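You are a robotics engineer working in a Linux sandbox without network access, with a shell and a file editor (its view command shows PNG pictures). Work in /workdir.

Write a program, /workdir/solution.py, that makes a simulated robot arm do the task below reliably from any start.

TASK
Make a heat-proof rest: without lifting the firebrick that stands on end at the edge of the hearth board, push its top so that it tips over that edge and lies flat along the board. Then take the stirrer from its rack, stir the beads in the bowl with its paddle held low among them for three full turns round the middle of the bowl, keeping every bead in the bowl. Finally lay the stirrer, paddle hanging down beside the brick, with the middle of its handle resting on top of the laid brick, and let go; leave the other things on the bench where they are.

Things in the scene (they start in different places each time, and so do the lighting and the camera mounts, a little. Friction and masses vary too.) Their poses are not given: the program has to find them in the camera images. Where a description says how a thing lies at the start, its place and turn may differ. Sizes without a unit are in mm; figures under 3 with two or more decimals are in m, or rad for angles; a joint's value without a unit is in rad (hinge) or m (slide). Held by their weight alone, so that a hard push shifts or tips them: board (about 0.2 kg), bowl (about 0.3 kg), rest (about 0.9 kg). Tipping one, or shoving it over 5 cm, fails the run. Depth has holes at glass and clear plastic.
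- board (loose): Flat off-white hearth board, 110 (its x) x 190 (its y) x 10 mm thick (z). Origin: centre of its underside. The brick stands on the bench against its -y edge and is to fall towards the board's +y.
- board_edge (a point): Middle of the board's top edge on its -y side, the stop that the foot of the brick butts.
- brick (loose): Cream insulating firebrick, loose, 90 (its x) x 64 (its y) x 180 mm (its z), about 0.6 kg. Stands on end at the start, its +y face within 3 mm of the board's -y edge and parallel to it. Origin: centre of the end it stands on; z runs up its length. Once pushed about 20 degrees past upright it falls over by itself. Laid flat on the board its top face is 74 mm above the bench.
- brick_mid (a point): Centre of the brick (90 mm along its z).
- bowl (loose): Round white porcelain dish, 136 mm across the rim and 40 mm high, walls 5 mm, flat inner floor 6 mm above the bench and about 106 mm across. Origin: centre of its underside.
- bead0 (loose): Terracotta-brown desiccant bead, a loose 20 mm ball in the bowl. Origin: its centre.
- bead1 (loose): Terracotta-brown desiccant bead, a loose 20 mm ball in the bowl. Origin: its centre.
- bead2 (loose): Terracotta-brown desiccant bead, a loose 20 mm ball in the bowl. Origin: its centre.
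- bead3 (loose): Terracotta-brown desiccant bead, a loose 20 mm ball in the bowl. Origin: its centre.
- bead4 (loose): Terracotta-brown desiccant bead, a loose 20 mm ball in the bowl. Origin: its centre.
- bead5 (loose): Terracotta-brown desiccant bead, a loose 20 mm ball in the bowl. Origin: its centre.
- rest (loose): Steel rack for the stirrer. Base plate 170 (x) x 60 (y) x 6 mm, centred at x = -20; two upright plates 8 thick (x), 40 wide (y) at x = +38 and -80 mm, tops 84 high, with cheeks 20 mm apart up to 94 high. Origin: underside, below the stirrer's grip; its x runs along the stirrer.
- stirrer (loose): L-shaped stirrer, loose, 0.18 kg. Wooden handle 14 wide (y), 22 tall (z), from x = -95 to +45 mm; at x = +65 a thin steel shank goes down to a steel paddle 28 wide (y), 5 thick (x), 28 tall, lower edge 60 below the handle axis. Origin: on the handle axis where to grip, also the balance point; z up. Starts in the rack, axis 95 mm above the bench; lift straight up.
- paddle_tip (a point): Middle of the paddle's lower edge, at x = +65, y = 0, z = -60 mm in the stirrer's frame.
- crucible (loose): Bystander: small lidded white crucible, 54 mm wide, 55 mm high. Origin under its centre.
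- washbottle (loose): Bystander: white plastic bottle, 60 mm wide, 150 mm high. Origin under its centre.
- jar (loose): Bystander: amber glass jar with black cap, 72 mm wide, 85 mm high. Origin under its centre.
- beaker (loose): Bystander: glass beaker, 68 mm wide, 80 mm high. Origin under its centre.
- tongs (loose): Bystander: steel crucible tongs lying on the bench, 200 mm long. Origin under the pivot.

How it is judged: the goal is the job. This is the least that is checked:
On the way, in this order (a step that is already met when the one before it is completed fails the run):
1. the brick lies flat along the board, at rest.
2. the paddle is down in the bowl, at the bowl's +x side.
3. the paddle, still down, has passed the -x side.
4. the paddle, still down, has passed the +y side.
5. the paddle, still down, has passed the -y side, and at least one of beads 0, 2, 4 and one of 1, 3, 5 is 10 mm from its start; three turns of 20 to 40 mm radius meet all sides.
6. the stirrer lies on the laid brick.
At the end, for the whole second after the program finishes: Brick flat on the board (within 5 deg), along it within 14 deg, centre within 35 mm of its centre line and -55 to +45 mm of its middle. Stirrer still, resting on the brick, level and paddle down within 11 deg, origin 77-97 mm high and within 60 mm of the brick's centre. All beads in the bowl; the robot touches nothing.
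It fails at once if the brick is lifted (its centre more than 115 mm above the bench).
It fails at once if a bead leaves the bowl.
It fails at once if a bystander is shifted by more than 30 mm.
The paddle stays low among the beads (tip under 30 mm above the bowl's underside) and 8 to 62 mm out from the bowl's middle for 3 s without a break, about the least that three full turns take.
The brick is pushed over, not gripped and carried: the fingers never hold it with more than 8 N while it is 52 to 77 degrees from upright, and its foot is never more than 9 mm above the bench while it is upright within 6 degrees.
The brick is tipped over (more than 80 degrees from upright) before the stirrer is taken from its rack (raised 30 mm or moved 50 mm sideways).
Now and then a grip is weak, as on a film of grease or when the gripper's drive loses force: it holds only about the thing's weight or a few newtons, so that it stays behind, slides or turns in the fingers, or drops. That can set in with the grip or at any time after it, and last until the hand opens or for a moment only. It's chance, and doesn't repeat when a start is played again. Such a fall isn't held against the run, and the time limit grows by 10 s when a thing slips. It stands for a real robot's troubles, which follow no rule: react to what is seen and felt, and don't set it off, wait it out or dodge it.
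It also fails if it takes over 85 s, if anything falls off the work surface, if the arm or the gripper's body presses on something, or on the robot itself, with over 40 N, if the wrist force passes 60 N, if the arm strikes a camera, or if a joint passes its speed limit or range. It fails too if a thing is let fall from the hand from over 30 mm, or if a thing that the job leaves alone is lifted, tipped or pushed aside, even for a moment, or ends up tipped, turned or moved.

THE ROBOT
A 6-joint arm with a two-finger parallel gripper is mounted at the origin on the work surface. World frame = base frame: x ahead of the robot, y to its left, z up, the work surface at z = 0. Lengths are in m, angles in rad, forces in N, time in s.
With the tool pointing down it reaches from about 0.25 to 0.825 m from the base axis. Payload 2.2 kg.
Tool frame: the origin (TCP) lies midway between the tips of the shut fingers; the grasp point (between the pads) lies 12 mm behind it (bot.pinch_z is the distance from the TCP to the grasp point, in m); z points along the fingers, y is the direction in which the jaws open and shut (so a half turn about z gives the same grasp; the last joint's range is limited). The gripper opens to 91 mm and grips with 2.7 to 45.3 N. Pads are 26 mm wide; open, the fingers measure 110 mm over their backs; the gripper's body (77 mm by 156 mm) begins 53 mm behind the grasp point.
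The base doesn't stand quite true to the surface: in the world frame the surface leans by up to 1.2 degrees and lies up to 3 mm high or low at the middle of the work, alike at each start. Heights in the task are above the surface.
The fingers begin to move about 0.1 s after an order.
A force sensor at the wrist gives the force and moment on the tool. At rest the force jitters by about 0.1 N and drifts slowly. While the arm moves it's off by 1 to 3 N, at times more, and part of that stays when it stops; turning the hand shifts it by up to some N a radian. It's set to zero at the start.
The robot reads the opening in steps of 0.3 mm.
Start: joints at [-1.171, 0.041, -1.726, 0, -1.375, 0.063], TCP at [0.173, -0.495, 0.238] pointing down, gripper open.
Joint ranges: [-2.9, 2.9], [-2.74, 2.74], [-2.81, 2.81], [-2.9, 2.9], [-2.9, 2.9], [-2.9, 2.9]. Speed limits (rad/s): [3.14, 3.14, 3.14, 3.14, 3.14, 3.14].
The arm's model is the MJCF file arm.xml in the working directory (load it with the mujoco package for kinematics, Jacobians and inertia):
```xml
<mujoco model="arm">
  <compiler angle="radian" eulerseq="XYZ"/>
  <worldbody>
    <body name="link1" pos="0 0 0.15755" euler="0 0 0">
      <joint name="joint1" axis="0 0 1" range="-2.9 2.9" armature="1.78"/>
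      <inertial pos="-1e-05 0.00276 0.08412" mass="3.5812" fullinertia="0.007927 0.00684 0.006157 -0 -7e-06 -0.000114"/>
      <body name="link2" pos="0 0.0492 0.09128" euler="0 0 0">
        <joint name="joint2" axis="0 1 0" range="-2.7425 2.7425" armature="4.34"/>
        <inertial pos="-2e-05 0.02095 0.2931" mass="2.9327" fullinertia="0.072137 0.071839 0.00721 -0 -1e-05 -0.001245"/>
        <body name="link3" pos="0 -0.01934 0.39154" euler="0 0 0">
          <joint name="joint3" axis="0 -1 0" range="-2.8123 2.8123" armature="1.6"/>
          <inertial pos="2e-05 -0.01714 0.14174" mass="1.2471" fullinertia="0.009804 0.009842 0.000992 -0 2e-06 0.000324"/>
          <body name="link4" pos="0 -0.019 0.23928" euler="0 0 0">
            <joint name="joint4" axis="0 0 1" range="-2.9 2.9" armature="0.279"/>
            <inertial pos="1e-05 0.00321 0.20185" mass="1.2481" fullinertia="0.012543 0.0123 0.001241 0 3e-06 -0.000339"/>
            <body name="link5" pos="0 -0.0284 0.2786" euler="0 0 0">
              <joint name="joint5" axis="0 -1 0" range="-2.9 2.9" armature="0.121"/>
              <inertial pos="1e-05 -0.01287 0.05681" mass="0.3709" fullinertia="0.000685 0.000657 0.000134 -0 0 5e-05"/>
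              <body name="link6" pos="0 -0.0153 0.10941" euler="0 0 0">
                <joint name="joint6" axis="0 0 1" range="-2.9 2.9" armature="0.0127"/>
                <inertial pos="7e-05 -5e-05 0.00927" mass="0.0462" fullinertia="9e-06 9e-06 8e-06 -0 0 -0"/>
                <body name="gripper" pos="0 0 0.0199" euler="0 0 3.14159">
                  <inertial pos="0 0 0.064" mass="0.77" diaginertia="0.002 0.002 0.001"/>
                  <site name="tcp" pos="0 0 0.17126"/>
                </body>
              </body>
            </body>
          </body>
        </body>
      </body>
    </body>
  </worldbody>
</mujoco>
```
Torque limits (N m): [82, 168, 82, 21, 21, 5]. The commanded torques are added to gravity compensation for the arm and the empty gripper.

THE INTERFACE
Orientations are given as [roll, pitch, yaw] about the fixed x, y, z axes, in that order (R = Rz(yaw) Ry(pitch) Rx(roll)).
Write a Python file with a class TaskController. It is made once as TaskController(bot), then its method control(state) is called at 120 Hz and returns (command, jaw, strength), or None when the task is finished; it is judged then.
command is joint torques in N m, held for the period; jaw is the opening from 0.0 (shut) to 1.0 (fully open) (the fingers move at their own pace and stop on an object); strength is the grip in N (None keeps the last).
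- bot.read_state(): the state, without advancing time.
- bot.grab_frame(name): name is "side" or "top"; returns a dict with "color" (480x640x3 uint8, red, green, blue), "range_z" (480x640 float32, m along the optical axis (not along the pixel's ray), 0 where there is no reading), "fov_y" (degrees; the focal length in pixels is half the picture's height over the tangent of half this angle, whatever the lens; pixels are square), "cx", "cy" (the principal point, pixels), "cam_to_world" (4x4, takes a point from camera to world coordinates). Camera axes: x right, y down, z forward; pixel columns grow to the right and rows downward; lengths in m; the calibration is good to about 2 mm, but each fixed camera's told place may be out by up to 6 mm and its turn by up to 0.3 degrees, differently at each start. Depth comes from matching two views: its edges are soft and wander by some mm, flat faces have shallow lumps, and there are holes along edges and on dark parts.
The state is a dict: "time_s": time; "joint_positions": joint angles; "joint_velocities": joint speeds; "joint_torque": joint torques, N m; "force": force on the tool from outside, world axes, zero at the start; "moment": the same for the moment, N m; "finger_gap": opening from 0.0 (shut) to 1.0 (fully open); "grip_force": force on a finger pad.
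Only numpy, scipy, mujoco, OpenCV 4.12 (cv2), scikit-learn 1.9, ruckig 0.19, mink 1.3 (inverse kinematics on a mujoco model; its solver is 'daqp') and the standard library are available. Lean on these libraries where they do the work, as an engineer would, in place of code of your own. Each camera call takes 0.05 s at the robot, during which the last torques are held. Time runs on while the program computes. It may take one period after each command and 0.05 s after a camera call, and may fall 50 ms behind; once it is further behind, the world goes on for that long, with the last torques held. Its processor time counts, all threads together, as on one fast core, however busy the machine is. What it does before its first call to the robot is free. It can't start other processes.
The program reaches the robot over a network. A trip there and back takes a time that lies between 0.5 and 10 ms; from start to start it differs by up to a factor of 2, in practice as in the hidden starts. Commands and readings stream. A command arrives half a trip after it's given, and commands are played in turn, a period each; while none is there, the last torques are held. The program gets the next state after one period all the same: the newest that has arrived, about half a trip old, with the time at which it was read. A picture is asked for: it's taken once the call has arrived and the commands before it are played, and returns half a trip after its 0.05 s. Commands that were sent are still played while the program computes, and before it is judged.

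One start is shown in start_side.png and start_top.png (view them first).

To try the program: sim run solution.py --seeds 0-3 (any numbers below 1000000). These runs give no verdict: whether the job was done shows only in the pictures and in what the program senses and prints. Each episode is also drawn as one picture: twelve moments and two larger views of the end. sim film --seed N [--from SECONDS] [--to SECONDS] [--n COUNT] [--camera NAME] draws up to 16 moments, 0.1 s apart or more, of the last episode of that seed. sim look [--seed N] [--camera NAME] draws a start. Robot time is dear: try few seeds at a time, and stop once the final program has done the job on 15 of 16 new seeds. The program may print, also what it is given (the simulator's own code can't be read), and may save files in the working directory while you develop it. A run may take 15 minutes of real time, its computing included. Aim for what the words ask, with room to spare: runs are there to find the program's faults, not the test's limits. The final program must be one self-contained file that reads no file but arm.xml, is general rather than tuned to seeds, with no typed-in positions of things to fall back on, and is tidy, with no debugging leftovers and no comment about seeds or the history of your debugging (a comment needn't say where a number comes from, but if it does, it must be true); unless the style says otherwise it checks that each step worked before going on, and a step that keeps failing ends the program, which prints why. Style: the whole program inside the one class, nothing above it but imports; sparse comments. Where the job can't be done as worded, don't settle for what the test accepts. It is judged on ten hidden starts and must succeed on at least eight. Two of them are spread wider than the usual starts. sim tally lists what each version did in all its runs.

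View /workdir/start_side.png

View /workdir/start_top.png

```bash
cd /workdir; ls -la; cat arm.xml | head -5; sim --help; sim run --help; sim look --help; sim film --help; nproc; python -V
```

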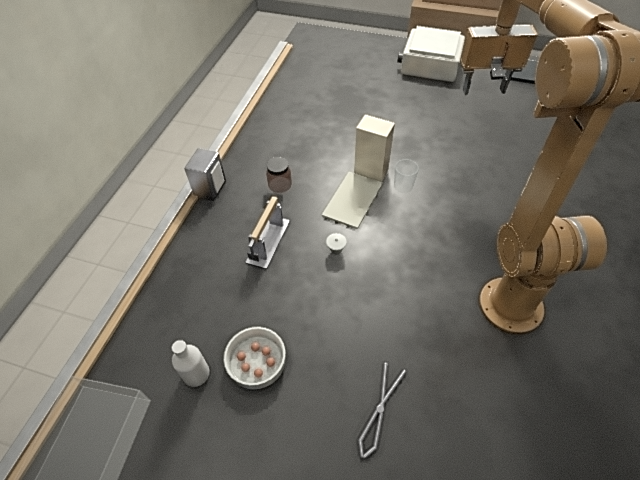

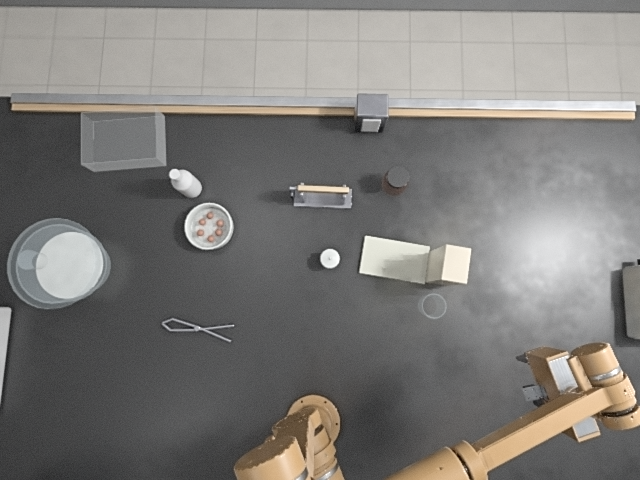

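```text
total 844
drwxr-xr-x  3 agent agent   4096 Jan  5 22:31 .
drwxr-xr-x 23 root  root    4096 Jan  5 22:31 ..
-rw-r--r--  1 agent agent   2060 Jan  1  1970 arm.xml
drwxr-xr-x  2 agent agent   4096 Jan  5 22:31 pics
-rw-r--r--  1 agent agent 433425 Jan  1  1970 start_side.png
-rw-r--r--  1 agent agent 410979 Jan  1  1970 start_top.png
<mujoco model="arm">
  <compiler angle="radian" eulerseq="XYZ"/>
  <worldbody>
    <body name="link1" pos="0 0 0.15755" euler="0 0 0">
      <joint name="joint1" axis="0 0 1" range="-2.9 2.9" armature="1.78"/>
usage: sim [-h] {run,look,film,tally} ...

positional arguments:
  {run,look,film,tally}

options:
  -h, --help            show this help message and exit
usage: sim run [-h] [--seeds SEEDS] [--film] program

positional arguments:
  program

options:
  -h, --help     show this help message and exit
  --seeds SEEDS
  --film
usage: sim look [-h] [--seed SEED] [--camera CAMERA]

options:
  -h, --help       show this help message and exit
  --seed SEED
  --camera CAMERA
usage: sim film [-h] [--seed SEED] [--from START] [--to STOP] [--n N]
                [--camera CAMERA]

options:
  -h, --help       show this help message and exit
  --seed SEED
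  --from START
  --to STOP
  --n N
  --camera CAMERA
4
Python 3.13.15
```

```bash
cd /workdir; mkdir -p data; cat > capture.py <<'E'
import numpy as np, pickle, time, os
class TaskController:
    def __init__(s, bot):
        s.bot=bot
        st=bot.read_state()
        d={'state':st,'frames':[(n,bot.grab_frame(n)) for n in ('top','side','top','side','top','side')]}
        tag=int(abs(d['frames'][0][1]['cam_to_world'][0,3])*1e7)%100000
        pickle.dump(d,open(f'data/cap_{tag}.pkl','wb'))
        print('TAG',tag, bot.pinch_z, [a for a in dir(bot) if not a.startswith('_')], bot.read_state())
    def control(s,state): return None
E
time sim run capture.py --seeds 0-11 | tee cap.log; ls pics data
```

```text
seed 0: ran (1.63 s)
  peaks (forces smoothed over 0.04 s; joint_speed as a share of its limit): {'wrist_N': 0.1, 'joint_speed': 0.0}
  printed:
    TAG 63379 0.0115 ['MotionError', 'grab_frame', 'pinch_z', 'read_state'] {'time_s': 0.3333, 'joint_positions': array([-1.17136537e+00,  4.16337942e-02, -1.72705845e+00,  1.26620635e-04,
           -1.37455052e+00,  6.26362933e-02]), 'joint_velocities': array([-2.04879862e-04,  6.64112100e-04, -6.14072569e-05,  4.78760999e-04,
            5.07061901e-04, -3.07699516e-04]), 'joint_torque': array([ 1.20061922e-01, -1.40298076e+01,  1.28764763e+01, -4.36365137e-01,
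           -3.19802565e-02, -4.15119548e-03]), 'force': array([-0.0287734 ,  0.06656784, -0.14579921]), 'moment': array([-0.000391  , -0.00672983, -0.00025532]), 'grip_force': 0.0, 'finger_gap': 0.9993429697766096}
seed 1: ran (1.62 s)
  peaks (forces smoothed over 0.04 s; joint_speed as a share of its limit): {'wrist_N': 0.1, 'joint_speed': 0.0}
  printed:
    TAG 88892 0.0115 ['MotionError', 'grab_frame', 'pinch_z', 'read_state'] {'time_s': 0.325, 'joint_positions': array([-1.17144569e+00,  4.16569122e-02, -1.72708597e+00,  1.32940404e-04,
           -1.37459703e+00,  6.26170102e-02]), 'joint_velocities': array([ 5.43118679e-04, -2.20905559e-04, -3.12430728e-04, -2.34620751e-04,
            5.69744619e-05,  1.58486927e-04]), 'joint_torque': array([ 1.24080606e-01, -1.40331174e+01,  1.28786921e+01, -4.44761340e-01,
           -2.94844982e-02, -4.62521960e-03]), 'force': array([-0.00976095,  0.06256131, -0.08222312]), 'moment': array([ 0.00259627, -0.00277447, -0.00204171]), 'grip_force': 0.0, 'finger_gap': 0.9993429697766096}
seed 2: ran (1.64 s)
  peaks (forces smoothed over 0.04 s; joint_speed as a share of its limit): {'wrist_N': 0.1, 'joint_speed': 0.0}
  printed:
    TAG 3328 0.0115 ['MotionError', 'grab_frame', 'pinch_z', 'read_state'] {'time_s': 0.3417, 'joint_positions': array([-1.17139177e+00,  4.16607921e-02, -1.72703039e+00,  1.12529193e-04,
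           -1.37461131e+00,  6.26300514e-02]), 'joint_velocities': array([-2.94228233e-04,  8.47348724e-04,  7.25715684e-05, -3.26557843e-04,
           -8.37600768e-05,  7.12603426e-04]), 'joint_torque': array([ 1.13271728e-01, -1.40265875e+01,  1.28698168e+01, -4.40800944e-01,
           -3.43029032e-02,  1.68494298e-03]), 'force': array([-0.08444887, -0.04540015, -0.12170812]), 'moment': array([0.00021082, 0.00809361, 0.00719012]), 'grip_force': 0.0, 'finger_gap': 0.9993429697766096}
seed 3: ran (1.64 s)
  peaks (forces smoothed over 0.04 s; joint_speed as a share of its limit): {'wrist_N': 0.1, 'joint_speed': 0.0}
  printed:
    TAG 33652 0.0115 ['MotionError', 'grab_frame', 'pinch_z', 'read_state'] {'time_s': 0.3417, 'joint_positions': array([-1.17143008e+00,  4.16077718e-02, -1.72706280e+00,  1.11486281e-04,
           -1.37456038e+00,  6.26247412e-02]), 'joint_velocities': array([-4.12801319e-05, -1.47912648e-04, -6.49624133e-05, -3.83315930e-04,
            2.10127950e-04, -5.63432335e-05]), 'joint_torque': array([ 1.16702743e-01, -1.40261636e+01,  1.28732504e+01, -4.29573390e-01,
           -3.19863619e-02, -3.68755353e-03]), 'force': array([-0.11174211,  0.08219883, -0.12462884]), 'moment': array([ 0.00305226, -0.00479262, -0.0062118 ]), 'grip_force': 0.0, 'finger_gap': 0.9993429697766096}
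seed 4: ran (1.63 s)
  peaks (forces smoothed over 0.04 s; joint_speed as a share of its limit): {'wrist_N': 0.1, 'joint_speed': 0.0}
  printed:
    TAG 99547 0.0115 ['MotionError', 'grab_frame', 'pinch_z', 'read_state'] {'time_s': 0.3333, 'joint_positions': array([-1.17143703e+00,  4.16375689e-02, -1.72708809e+00,  1.61167740e-04,
           -1.37455499e+00,  6.26045123e-02]), 'joint_velocities': array([ 0.00021398, -0.00055013, -0.00098808, -0.00010591,  0.00016767,
            0.00034654]), 'joint_torque': array([ 1.21617575e-01, -1.40260650e+01,  1.28744832e+01, -4.45907632e-01,
           -3.15591125e-02, -5.62966103e-04]), 'force': array([ 0.06037713, -0.07990457, -0.02632635]), 'moment': array([ 1.95025606e-03, -1.29851024e-05, -8.72168767e-03]), 'grip_force': 0.0, 'finger_gap': 0.9993429697766096}
seed 5: ran (1.64 s)
  peaks (forces smoothed over 0.04 s; joint_speed as a share of its limit): {'wrist_N': 0.1, 'joint_speed': 0.0}
  printed:
    TAG 88179 0.0115 ['MotionError', 'grab_frame', 'pinch_z', 'read_state'] {'time_s': 0.3417, 'joint_positions': array([-1.17140424e+00,  4.16232193e-02, -1.72710018e+00,  1.06964577e-04,
           -1.37460688e+00,  6.26334759e-02]), 'joint_velocities': array([ 6.07214872e-05, -1.00685153e-03,  2.08765633e-05,  6.74103337e-04,
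           -4.81700979e-05,  3.42730261e-04]), 'joint_torque': array([ 1.25188369e-01, -1.40407163e+01,  1.28779032e+01, -4.39489163e-01,
           -3.64610009e-02, -7.76281342e-03]), 'force': array([-0.02168955,  0.00382629, -0.01342967]), 'moment': array([-0.00475495,  0.004584  ,  0.00115125]), 'grip_force': 0.0, 'finger_gap': 0.9993429697766096}
seed 6: ran (1.64 s)
  peaks (forces smoothed over 0.04 s; joint_speed as a share of its limit): {'wrist_N': 0.1, 'joint_speed': 0.0}
  printed:
    TAG 59914 0.0115 ['MotionError', 'grab_frame', 'pinch_z', 'read_state'] {'time_s': 0.3417, 'joint_positions': array([-1.17138551e+00,  4.16536633e-02, -1.72706378e+00,  1.02155549e-04,
           -1.37462508e+00,  6.25815160e-02]), 'joint_velocities': array([ 3.38387004e-04, -2.16135970e-05, -5.66344974e-05,  2.25592605e-04,
           -1.48238338e-04, -1.08562193e-04]), 'joint_torque': array([ 1.09366139e-01, -1.40338069e+01,  1.28680504e+01, -4.36667648e-01,
           -4.11582884e-02,  5.79023433e-03]), 'force': array([ 0.01691893,  0.06634858, -0.09820487]), 'moment': array([ 0.00012876, -0.00429237, -0.00054936]), 'grip_force': 0.0, 'finger_gap': 0.9993429697766096}
seed 7: ran (1.62 s)
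  peaks (forces smoothed over 0.04 s; joint_speed as a share of its limit): {'wrist_N': 0.1, 'joint_speed': 0.0}
  printed:
    TAG 56421 0.0115 ['MotionError', 'grab_frame', 'pinch_z', 'read_state'] {'time_s': 0.325, 'joint_positions': array([-1.17140942e+00,  4.16447860e-02, -1.72705903e+00,  1.23924992e-04,
           -1.37456097e+00,  6.26190638e-02]), 'joint_velocities': array([-3.63844418e-05, -7.05901396e-04,  5.10334080e-04, -3.39425544e-05,
            1.14174744e-04,  3.03206423e-04]), 'joint_torque': array([ 1.25293852e-01, -1.40343570e+01,  1.28739051e+01, -4.42045221e-01,
           -3.31456795e-02,  3.00738754e-03]), 'force': array([ 0.00685822,  0.02772343, -0.1049173 ]), 'moment': array([-0.00271898,  0.01050964,  0.00041215]), 'grip_force': 0.0, 'finger_gap': 0.9993429697766096}
seed 8: ran (1.62 s)
  peaks (forces smoothed over 0.04 s; joint_speed as a share of its limit): {'wrist_N': 0.1, 'joint_speed': 0.0}
  printed:
    TAG 8306 0.0115 ['MotionError', 'grab_frame', 'pinch_z', 'read_state'] {'time_s': 0.325, 'joint_positions': array([-1.17144574e+00,  4.16661124e-02, -1.72710037e+00,  1.07347108e-04,
           -1.37459891e+00,  6.26144199e-02]), 'joint_velocities': array([ 8.56807926e-05, -7.18292482e-04, -1.11613873e-04,  1.67730157e-04,
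           -5.93702425e-04,  4.64122284e-04]), 'joint_torque': array([ 1.20605958e-01, -1.40437492e+01,  1.28748127e+01, -4.40624692e-01,
           -3.26290821e-02, -1.30035638e-03]), 'force': array([ 0.04113343,  0.00719121, -0.15931248]), 'moment': array([-0.00267175,  0.00562171, -0.0021016 ]), 'grip_force': 0.0, 'finger_gap': 0.9993429697766096}
seed 9: ran (1.64 s)
  peaks (forces smoothed over 0.04 s; joint_speed as a share of its limit): {'wrist_N': 0.1, 'joint_speed': 0.0}
  printed:
    TAG 92679 0.0115 ['MotionError', 'grab_frame', 'pinch_z', 'read_state'] {'time_s': 0.3417, 'joint_positions': array([-1.17144744e+00,  4.16098565e-02, -1.72704472e+00,  9.97304389e-05,
           -1.37461126e+00,  6.25932689e-02]), 'joint_velocities': array([-1.98785131e-04, -2.36029036e-05, -2.93810310e-04,  2.07880736e-04,
            7.21145924e-04, -8.00555179e-04]), 'joint_torque': array([ 1.11588293e-01, -1.40305514e+01,  1.28752448e+01, -4.33971137e-01,
           -3.57241346e-02, -3.95690521e-03]), 'force': array([-0.01628618, -0.04075788, -0.06355063]), 'moment': array([0.01292609, 0.00126732, 0.00480697]), 'grip_force': 0.0, 'finger_gap': 0.9993429697766096}
seed 10: ran (1.63 s)
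  peaks (forces smoothed over 0.04 s; joint_speed as a share of its limit): {'wrist_N': 0.1, 'joint_speed': 0.0}
  printed:
    TAG 57240 0.0115 ['MotionError', 'grab_frame', 'pinch_z', 'read_state'] {'time_s': 0.3333, 'joint_positions': array([-1.17138510e+00,  4.16159466e-02, -1.72702828e+00,  1.34158809e-04,
           -1.37461919e+00,  6.25845304e-02]), 'joint_velocities': array([-0.0006251 ,  0.000621  , -0.00028575, -0.00042693,  0.00023485,
           -0.00017714]), 'joint_torque': array([ 1.18748215e-01, -1.40288716e+01,  1.28731970e+01, -4.38002189e-01,
           -3.66924315e-02,  2.72510384e-03]), 'force': array([0.03944815, 0.05575245, 0.01015883]), 'moment': array([ 0.00968119, -0.00310766, -0.01116031]), 'grip_force': 0.0, 'finger_gap': 0.9993429697766096}
seed 11: ran (1.63 s)
  peaks (forces smoothed over 0.04 s; joint_speed as a share of its limit): {'wrist_N': 0.1, 'joint_speed': 0.0}
  printed:
    TAG 58797 0.0115 ['MotionError', 'grab_frame', 'pinch_z', 'read_state'] {'time_s': 0.3333, 'joint_positions': array([-1.17141541e+00,  4.16288619e-02, -1.72709850e+00,  9.83925202e-05,
           -1.37460613e+00,  6.26072119e-02]), 'joint_velocities': array([ 0.00013138, -0.00074658, -0.0002736 ,  0.00031808, -0.00010662,
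           -0.00082483]), 'joint_torque': array([ 1.23479199e-01, -1.40285765e+01,  1.28774873e+01, -4.34686557e-01,
           -2.66229826e-02,  1.46420015e-03]), 'force': array([ 0.15955266,  0.0265616 , -0.00994845]), 'moment': array([0.00598685, 0.0052953 , 0.00250859]), 'grip_force': 0.0, 'finger_gap': 0.9993429697766096}
12 run
data:
cap_3328.pkl
cap_33652.pkl
cap_56421.pkl
cap_57240.pkl
cap_58797.pkl
cap_59914.pkl
cap_63379.pkl
cap_8306.pkl
cap_88179.pkl
cap_88892.pkl
cap_92679.pkl
cap_99547.pkl

pics:

real	0m19.388s
user	0m0.031s
sys	0m0.009s
```

```bash
cd /workdir; cat > ren.py <<'E'
import re,os,sys
t=open(sys.argv[1]).read()
for s,tag in re.findall(r'seed (\d+):.*?TAG (\d+)',t,re.S):
    for f in os.listdir('data'):
        if f.endswith(f'_{tag}.pkl'): os.rename('data/'+f,f"data/{f.split('_')[0]}-s{s}.pkl")
E
python ren.py cap.log; cat > v.py <<'E'
import pickle,numpy as np,cv2
D=[pickle.load(open(f'data/cap-s{i}.pkl','rb')) for i in range(12)]
for k,n in enumerate(('top','side')):
    im=np.vstack([np.hstack([D[r*3+c]['frames'][k][1]['color'] for c in range(3)]) for r in range(4)])
    cv2.imwrite(f'pics/all_{n}.png',im[...,::-1])
np.set_printoptions(precision=3,suppress=True)
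for d in D[:3]:
    for n,f in d['frames'][:2]: print(n,{k:v for k,v in f.items() if k not in('color','range_z')})
E
python v.py; python -c "import matplotlib"
```

View /workdir/pics/all_top.png

View /workdir/pics/all_side.png

```text
top {'fov_y': 59.092699403548295, 'cx': 321.350647389534, 'cy': 239.6319737272822, 'cam_to_world': array([[-0.007, -0.993,  0.117,  0.356],
       [-1.   ,  0.006, -0.014, -0.011],
       [ 0.014, -0.117, -0.993,  1.217],
       [ 0.   ,  0.   ,  0.   ,  1.   ]])}
side {'fov_y': 55.34457367101141, 'cx': 320.38466860864827, 'cy': 240.37997073192923, 'cam_to_world': array([[-0.938, -0.277,  0.207,  0.254],
       [-0.346,  0.717, -0.606,  0.666],
       [ 0.02 , -0.64 , -0.768,  0.958],
       [ 0.   ,  0.   ,  0.   ,  1.   ]])}
top {'fov_y': 59.092699403548295, 'cx': 321.350647389534, 'cy': 239.6319737272822, 'cam_to_world': array([[-0.02 , -0.992,  0.126,  0.339],
       [-1.   ,  0.019, -0.011, -0.001],
       [ 0.008, -0.127, -0.992,  1.238],
       [ 0.   ,  0.   ,  0.   ,  1.   ]])}
side {'fov_y': 55.34457367101141, 'cx': 320.38466860864827, 'cy': 240.37997073192923, 'cam_to_world': array([[-0.95 , -0.236,  0.203,  0.253],
       [-0.311,  0.735, -0.603,  0.68 ],
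       [-0.007, -0.636, -0.772,  0.972],
       [ 0.   ,  0.   ,  0.   ,  1.   ]])}
top {'fov_y': 59.092699403548295, 'cx': 321.350647389534, 'cy': 239.6319737272822, 'cam_to_world': array([[ 0.015, -0.992,  0.122,  0.35 ],
       [-0.999, -0.019, -0.036,  0.016],
       [ 0.038, -0.121, -0.992,  1.243],
       [ 0.   ,  0.   ,  0.   ,  1.   ]])}
side {'fov_y': 55.34457367101141, 'cx': 320.38466860864827, 'cy': 240.37997073192923, 'cam_to_world': array([[-0.938, -0.271,  0.216,  0.25 ],
       [-0.346,  0.719, -0.602,  0.684],
       [ 0.007, -0.64 , -0.769,  0.994],
       [ 0.   ,  0.   ,  0.   ,  1.   ]])}
Traceback (most recent call last):
  File "<string>", line 1, in <module>
    import matplotlib
ModuleNotFoundError: No module named 'matplotlib'
```

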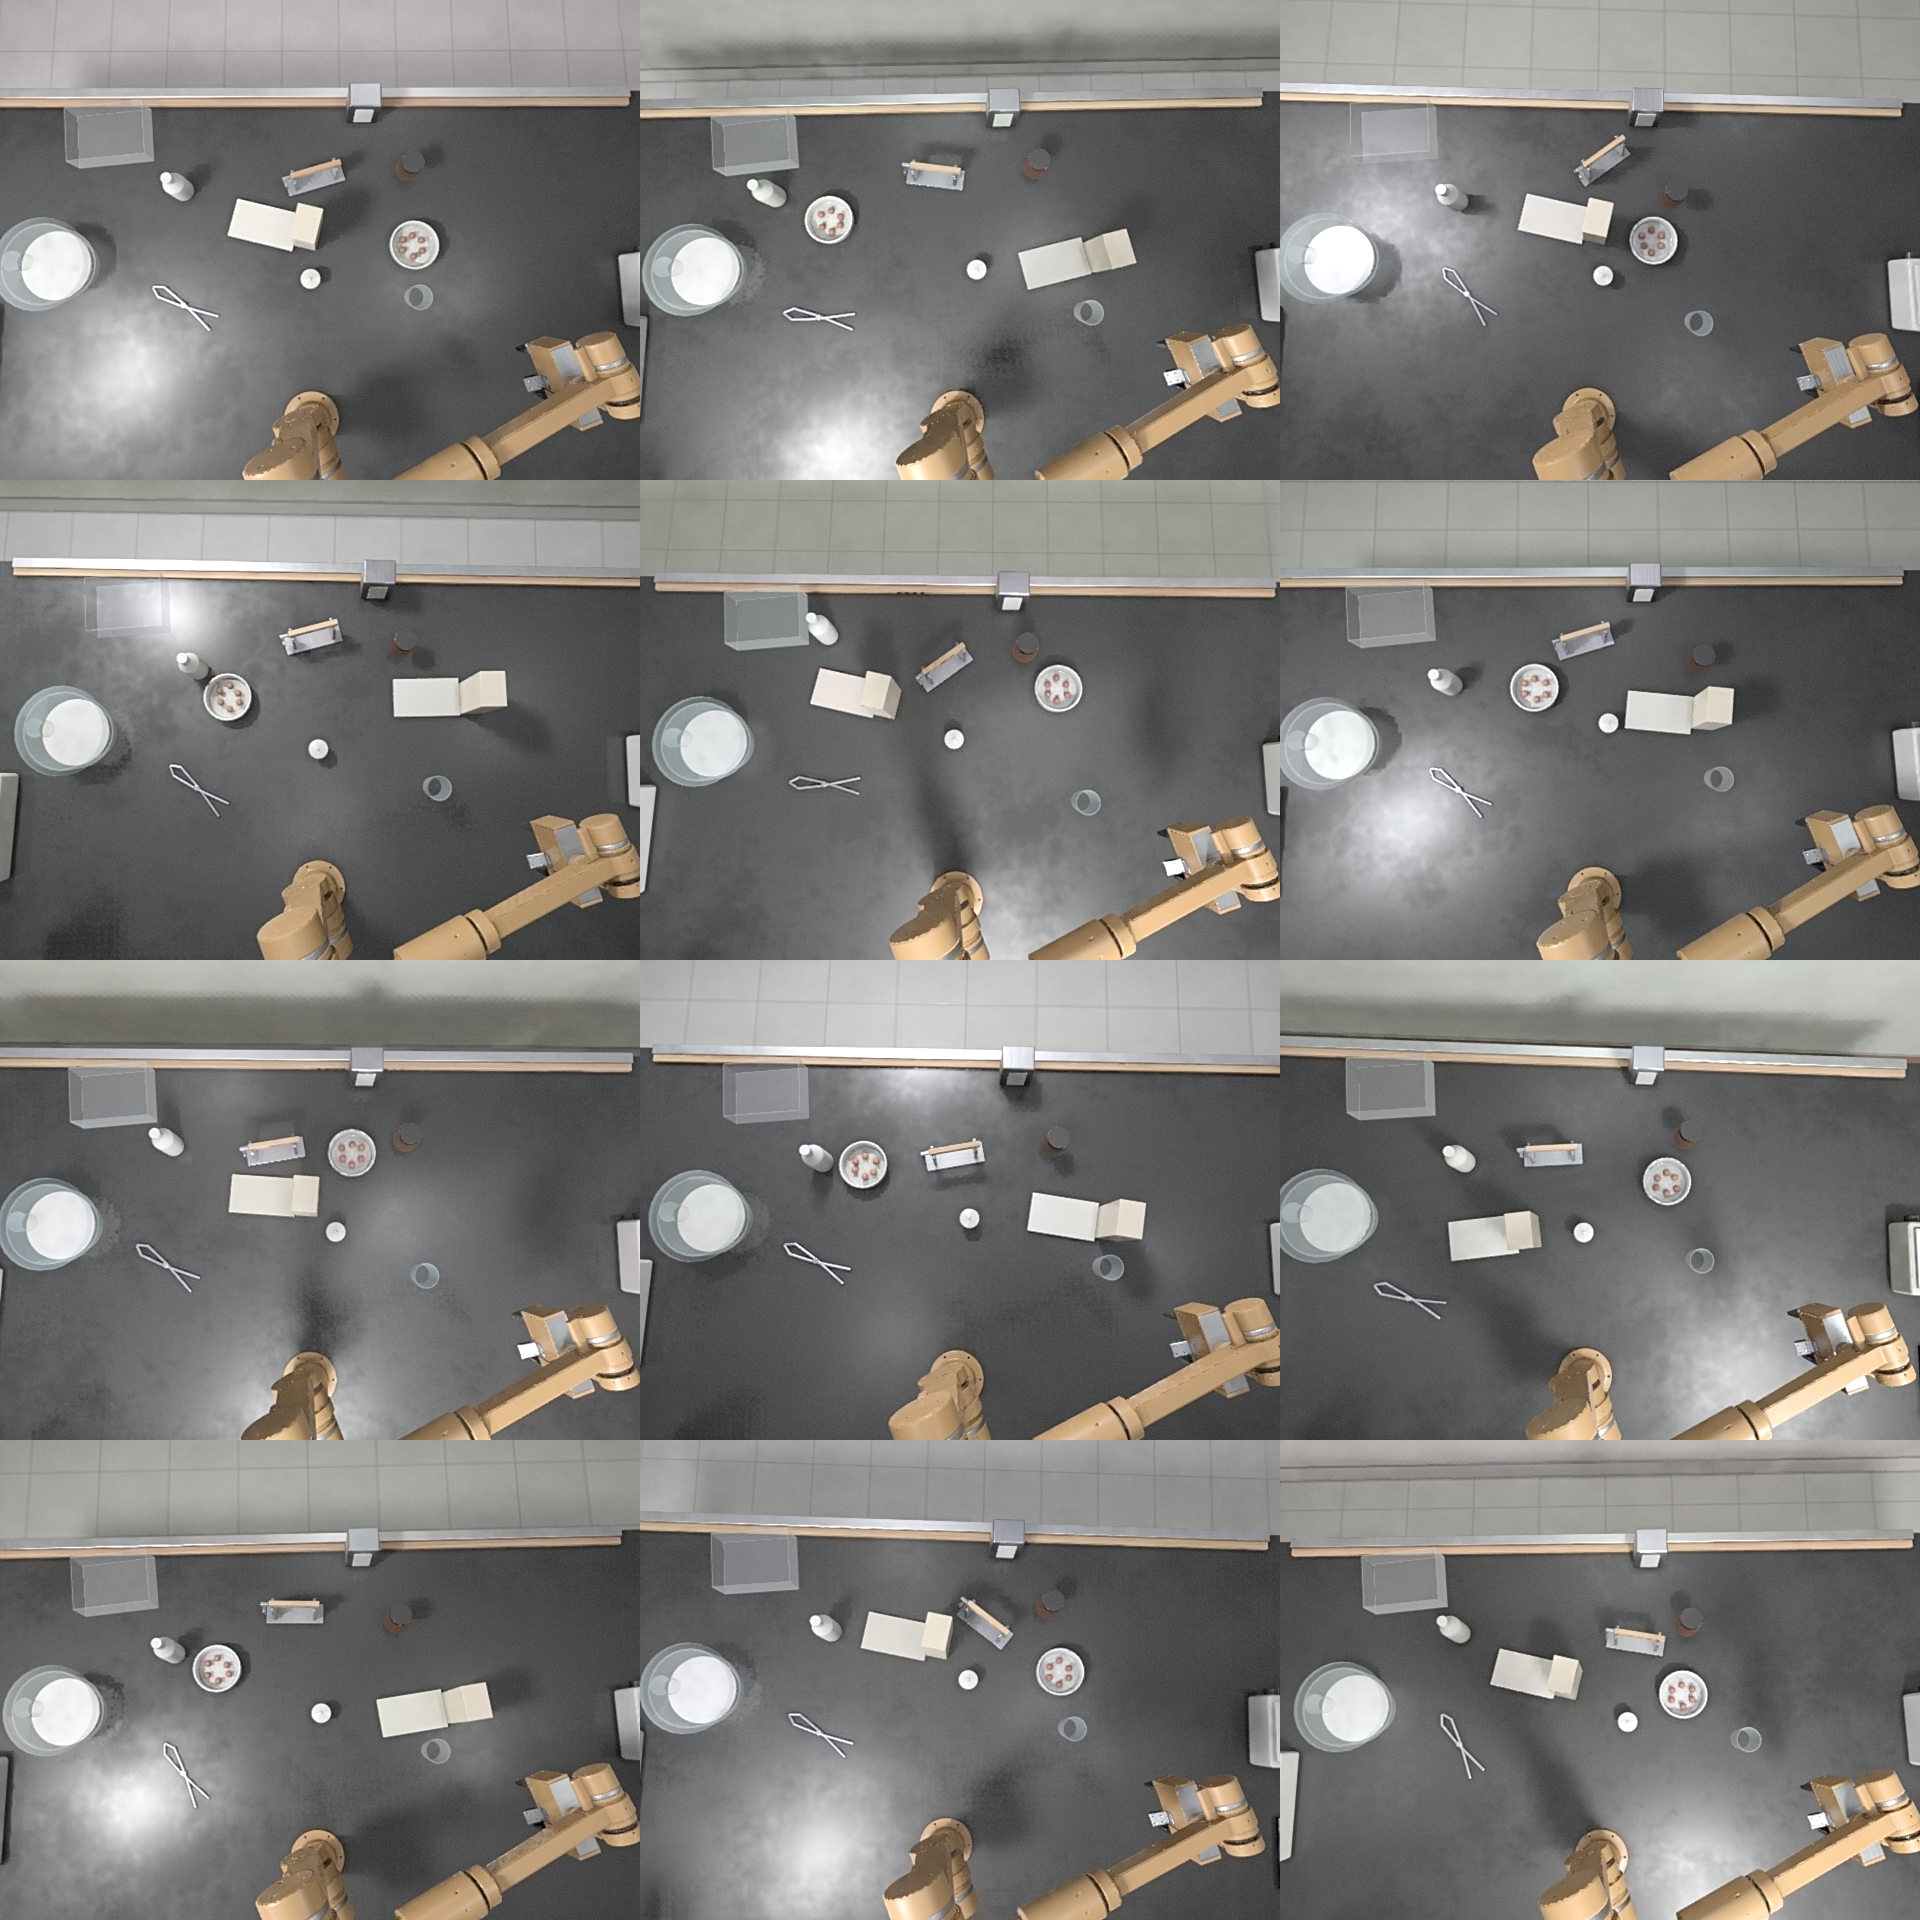

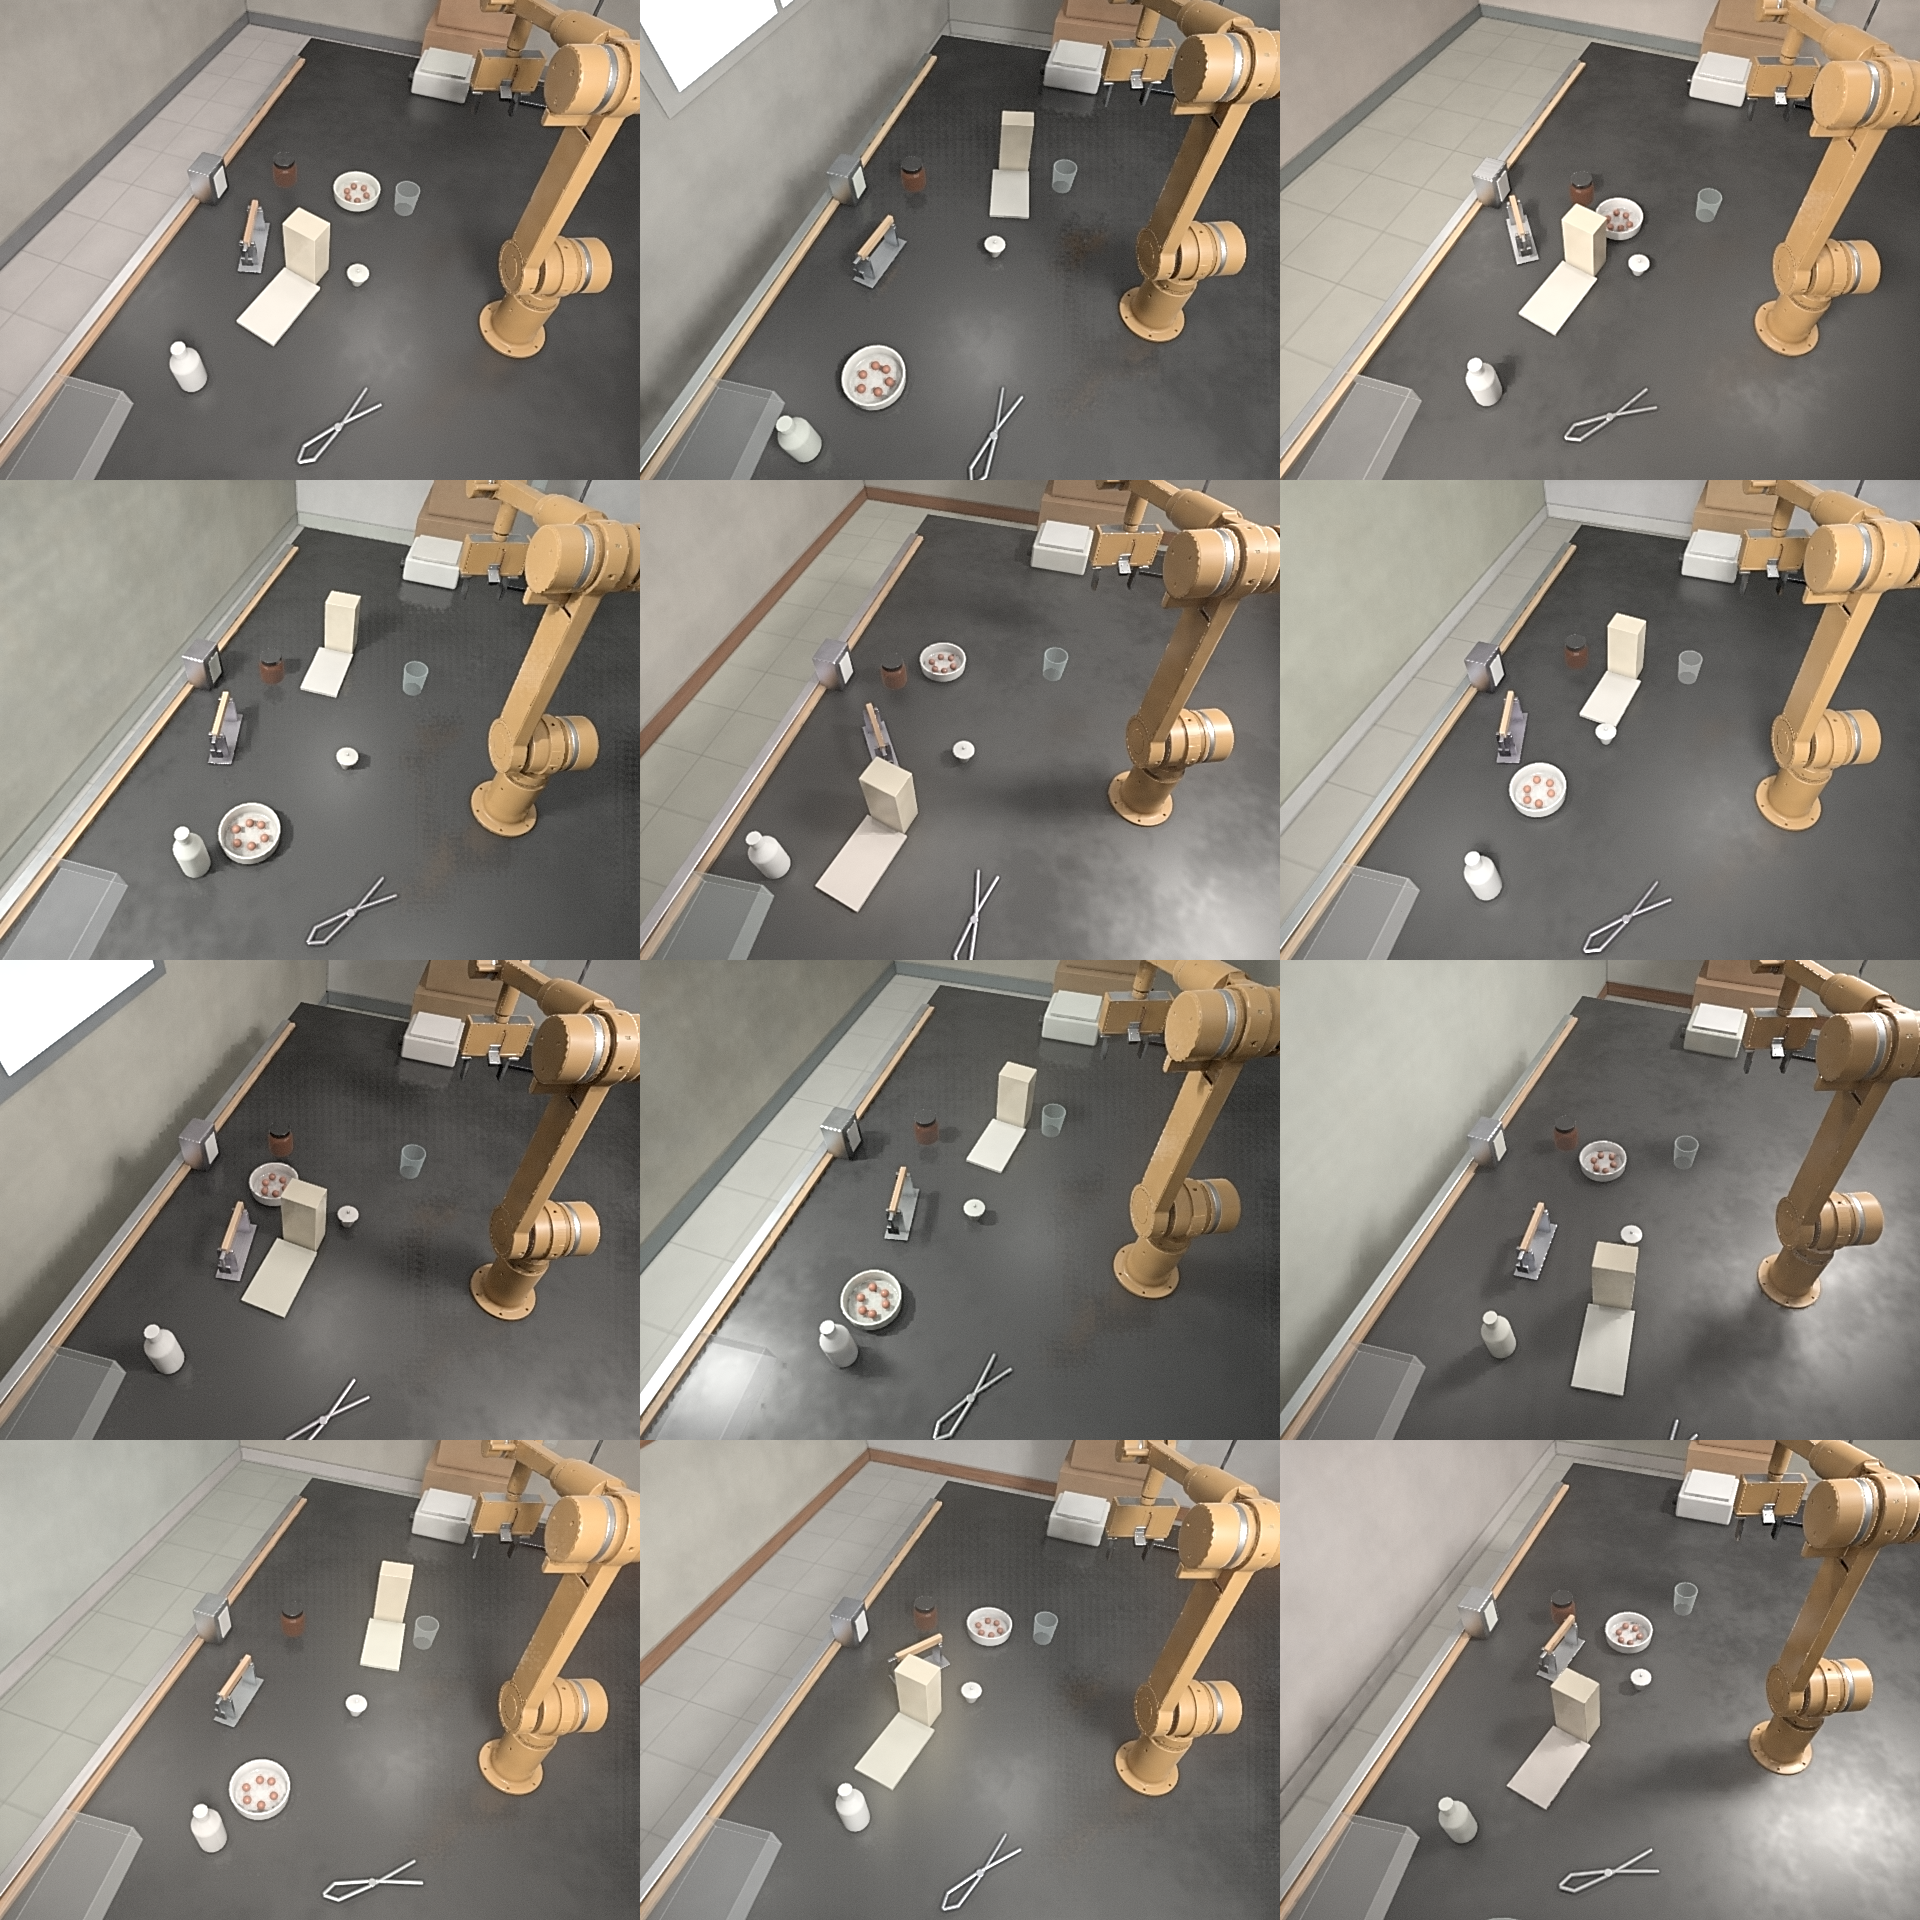

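```bash
cd /workdir; cat > v2.py <<'E'
import pickle,numpy as np,cv2
np.set_printoptions(precision=4,suppress=True)
def cloud(f):
    z=f['range_z']; F=240/np.tan(np.radians(f['fov_y'])/2)
    v,u=np.mgrid[:480,:640]
    P=np.stack([(u-f['cx'])/F*z,(v-f['cy'])/F*z,z],-1)
    T=f['cam_to_world']; return P@T[:3,:3].T+T[:3,3], z>0
def plane(P,ok):
    p=P[ok&(P[...,0]>.15)&(P[...,0]<.8)&(abs(P[...,1])<.55)&(abs(P[...,2])<.03)]
    m=np.ones(len(p),bool);A=np.c_[p[:,:2],np.ones(len(p))]
    for t in (.01,.005,.004,.003):
        c=np.linalg.lstsq(A[m],p[m,2],rcond=None)[0]; r=p[:,2]-A@c; m=abs(r)<t
    return c,r[abs(r)<.008].std()
if __name__=='__main__':
  rows=[]
  for i in range(12):
    d=pickle.load(open(f'data/cap-s{i}.pkl','rb'))
    row=[]
    for k in (0,1):
        f=d['frames'][k][1]; P,ok=cloud(f); c,s=plane(P,ok)
        z2=d['frames'][k+2][1]['range_z']; b=ok&(z2>0)
        print(i,k,c,s,'mid',c@[.5,0,1],'temporal',np.median(abs(z2-f['range_z'])[b]))
        h=P[...,2]-P[...,:2]@c[:2]-c[2]
        im=cv2.applyColorMap(np.clip((h+.01)/.13*255,0,255).astype('u1'),cv2.COLORMAP_TURBO); im[~ok]=0
        sl=np.s_[120:320,150:500] if k==0 else np.s_[150:350,130:480]
        row.append(cv2.resize(im[sl],None,fx=2.8,fy=2.8,interpolation=0))
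    if i in (0,3,10): rows.append(np.hstack(row))
  cv2.imwrite('pics/h.png',np.vstack(rows))
E
python v2.py
```

View /workdir/pics/h.png

```text
0 0 [-0.0029 -0.0102  0.0039] 0.0026734658167106204 mid 0.002420697993691996 temporal 0.0025844574
0 1 [-0.0075 -0.0091 -0.0008] 0.0022506992358245358 mid -0.00452244972106773 temporal 0.0027583241
1 0 [-0.0037 -0.0063 -0.0026] 0.0027493767079798653 mid -0.00444429672516428 temporal 0.002644062
1 1 [-0.005  -0.0124  0.0014] 0.002369419092120224 mid -0.0011245340817897396 temporal 0.0025509596
2 0 [ 0.0003 -0.0112  0.0039] 0.0027373623211525513 mid 0.0040872110723240975 temporal 0.0026748776
2 1 [ 0.0021 -0.0097 -0.0003] 0.002338915337031942 mid 0.0007408489026085993 temporal 0.0029706955
3 0 [-0.0033 -0.015   0.0046] 0.0027601970610129033 mid 0.0030172400814761965 temporal 0.0026278496
3 1 [-0.0019 -0.0167  0.0028] 0.0023436587783418933 mid 0.001860050790146844 temporal 0.0026871562
4 0 [-0.0045 -0.0118 -0.0041] 0.0027513711000408873 mid -0.006379762273783783 temporal 0.0027247667
4 1 [-0.0051 -0.0086 -0.0061] 0.0023430761817493004 mid -0.008677333829511276 temporal 0.0027999878
5 0 [-0.0028 -0.0112 -0.0028] 0.002718277421286558 mid -0.004228767524619167 temporal 0.0026391745
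5 1 [-0.002  -0.0088 -0.0007] 0.0023707319784184097 mid -0.0017369035942182915 temporal 0.0027999878
6 0 [-0.0018 -0.0159  0.0016] 0.0027131209601409076 mid 0.000681573759265383 temporal 0.002535224
6 1 [ 0.0007 -0.0121  0.0009] 0.0023234152874309637 mid 0.0012373439216870558 temporal 0.0024942458
7 0 [ 0.0008 -0.0126 -0.002 ] 0.0026960759745880093 mid -0.0016281297849369315 temporal 0.0026407242
7 1 [-0.0025 -0.0116 -0.0005] 0.002318381446516758 mid -0.0017435305690969185 temporal 0.0026925802
8 0 [-0.0026 -0.0116  0.0013] 0.002707770862425686 mid -3.610443294482855e-05 temporal 0.0025293827
8 1 [-0.005  -0.0142  0.0071] 0.002383472189119484 mid 0.004545671617722146 temporal 0.0025296211
9 0 [-0.002  -0.012   0.0005] 0.002777842806797297 mid -0.0005441512480320373 temporal 0.002698183
9 1 [-0.006  -0.0067 -0.0085] 0.0023845716170818165 mid -0.011504722857085967 temporal 0.0029075146
10 0 [-0.0038 -0.0076  0.0044] 0.002753809933260912 mid 0.002471374799137533 temporal 0.0026335716
10 1 [-0.0053 -0.0077 -0.0001] 0.002347486625916958 mid -0.002702611109177712 temporal 0.002929926
11 0 [-0.0065 -0.0124  0.0009] 0.002762013675842874 mid -0.002406737083710137 temporal 0.0027165115
11 1 [-0.0031 -0.0099  0.0052] 0.0023509767275344965 mid 0.0036782781274576643 temporal 0.0026350021
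```

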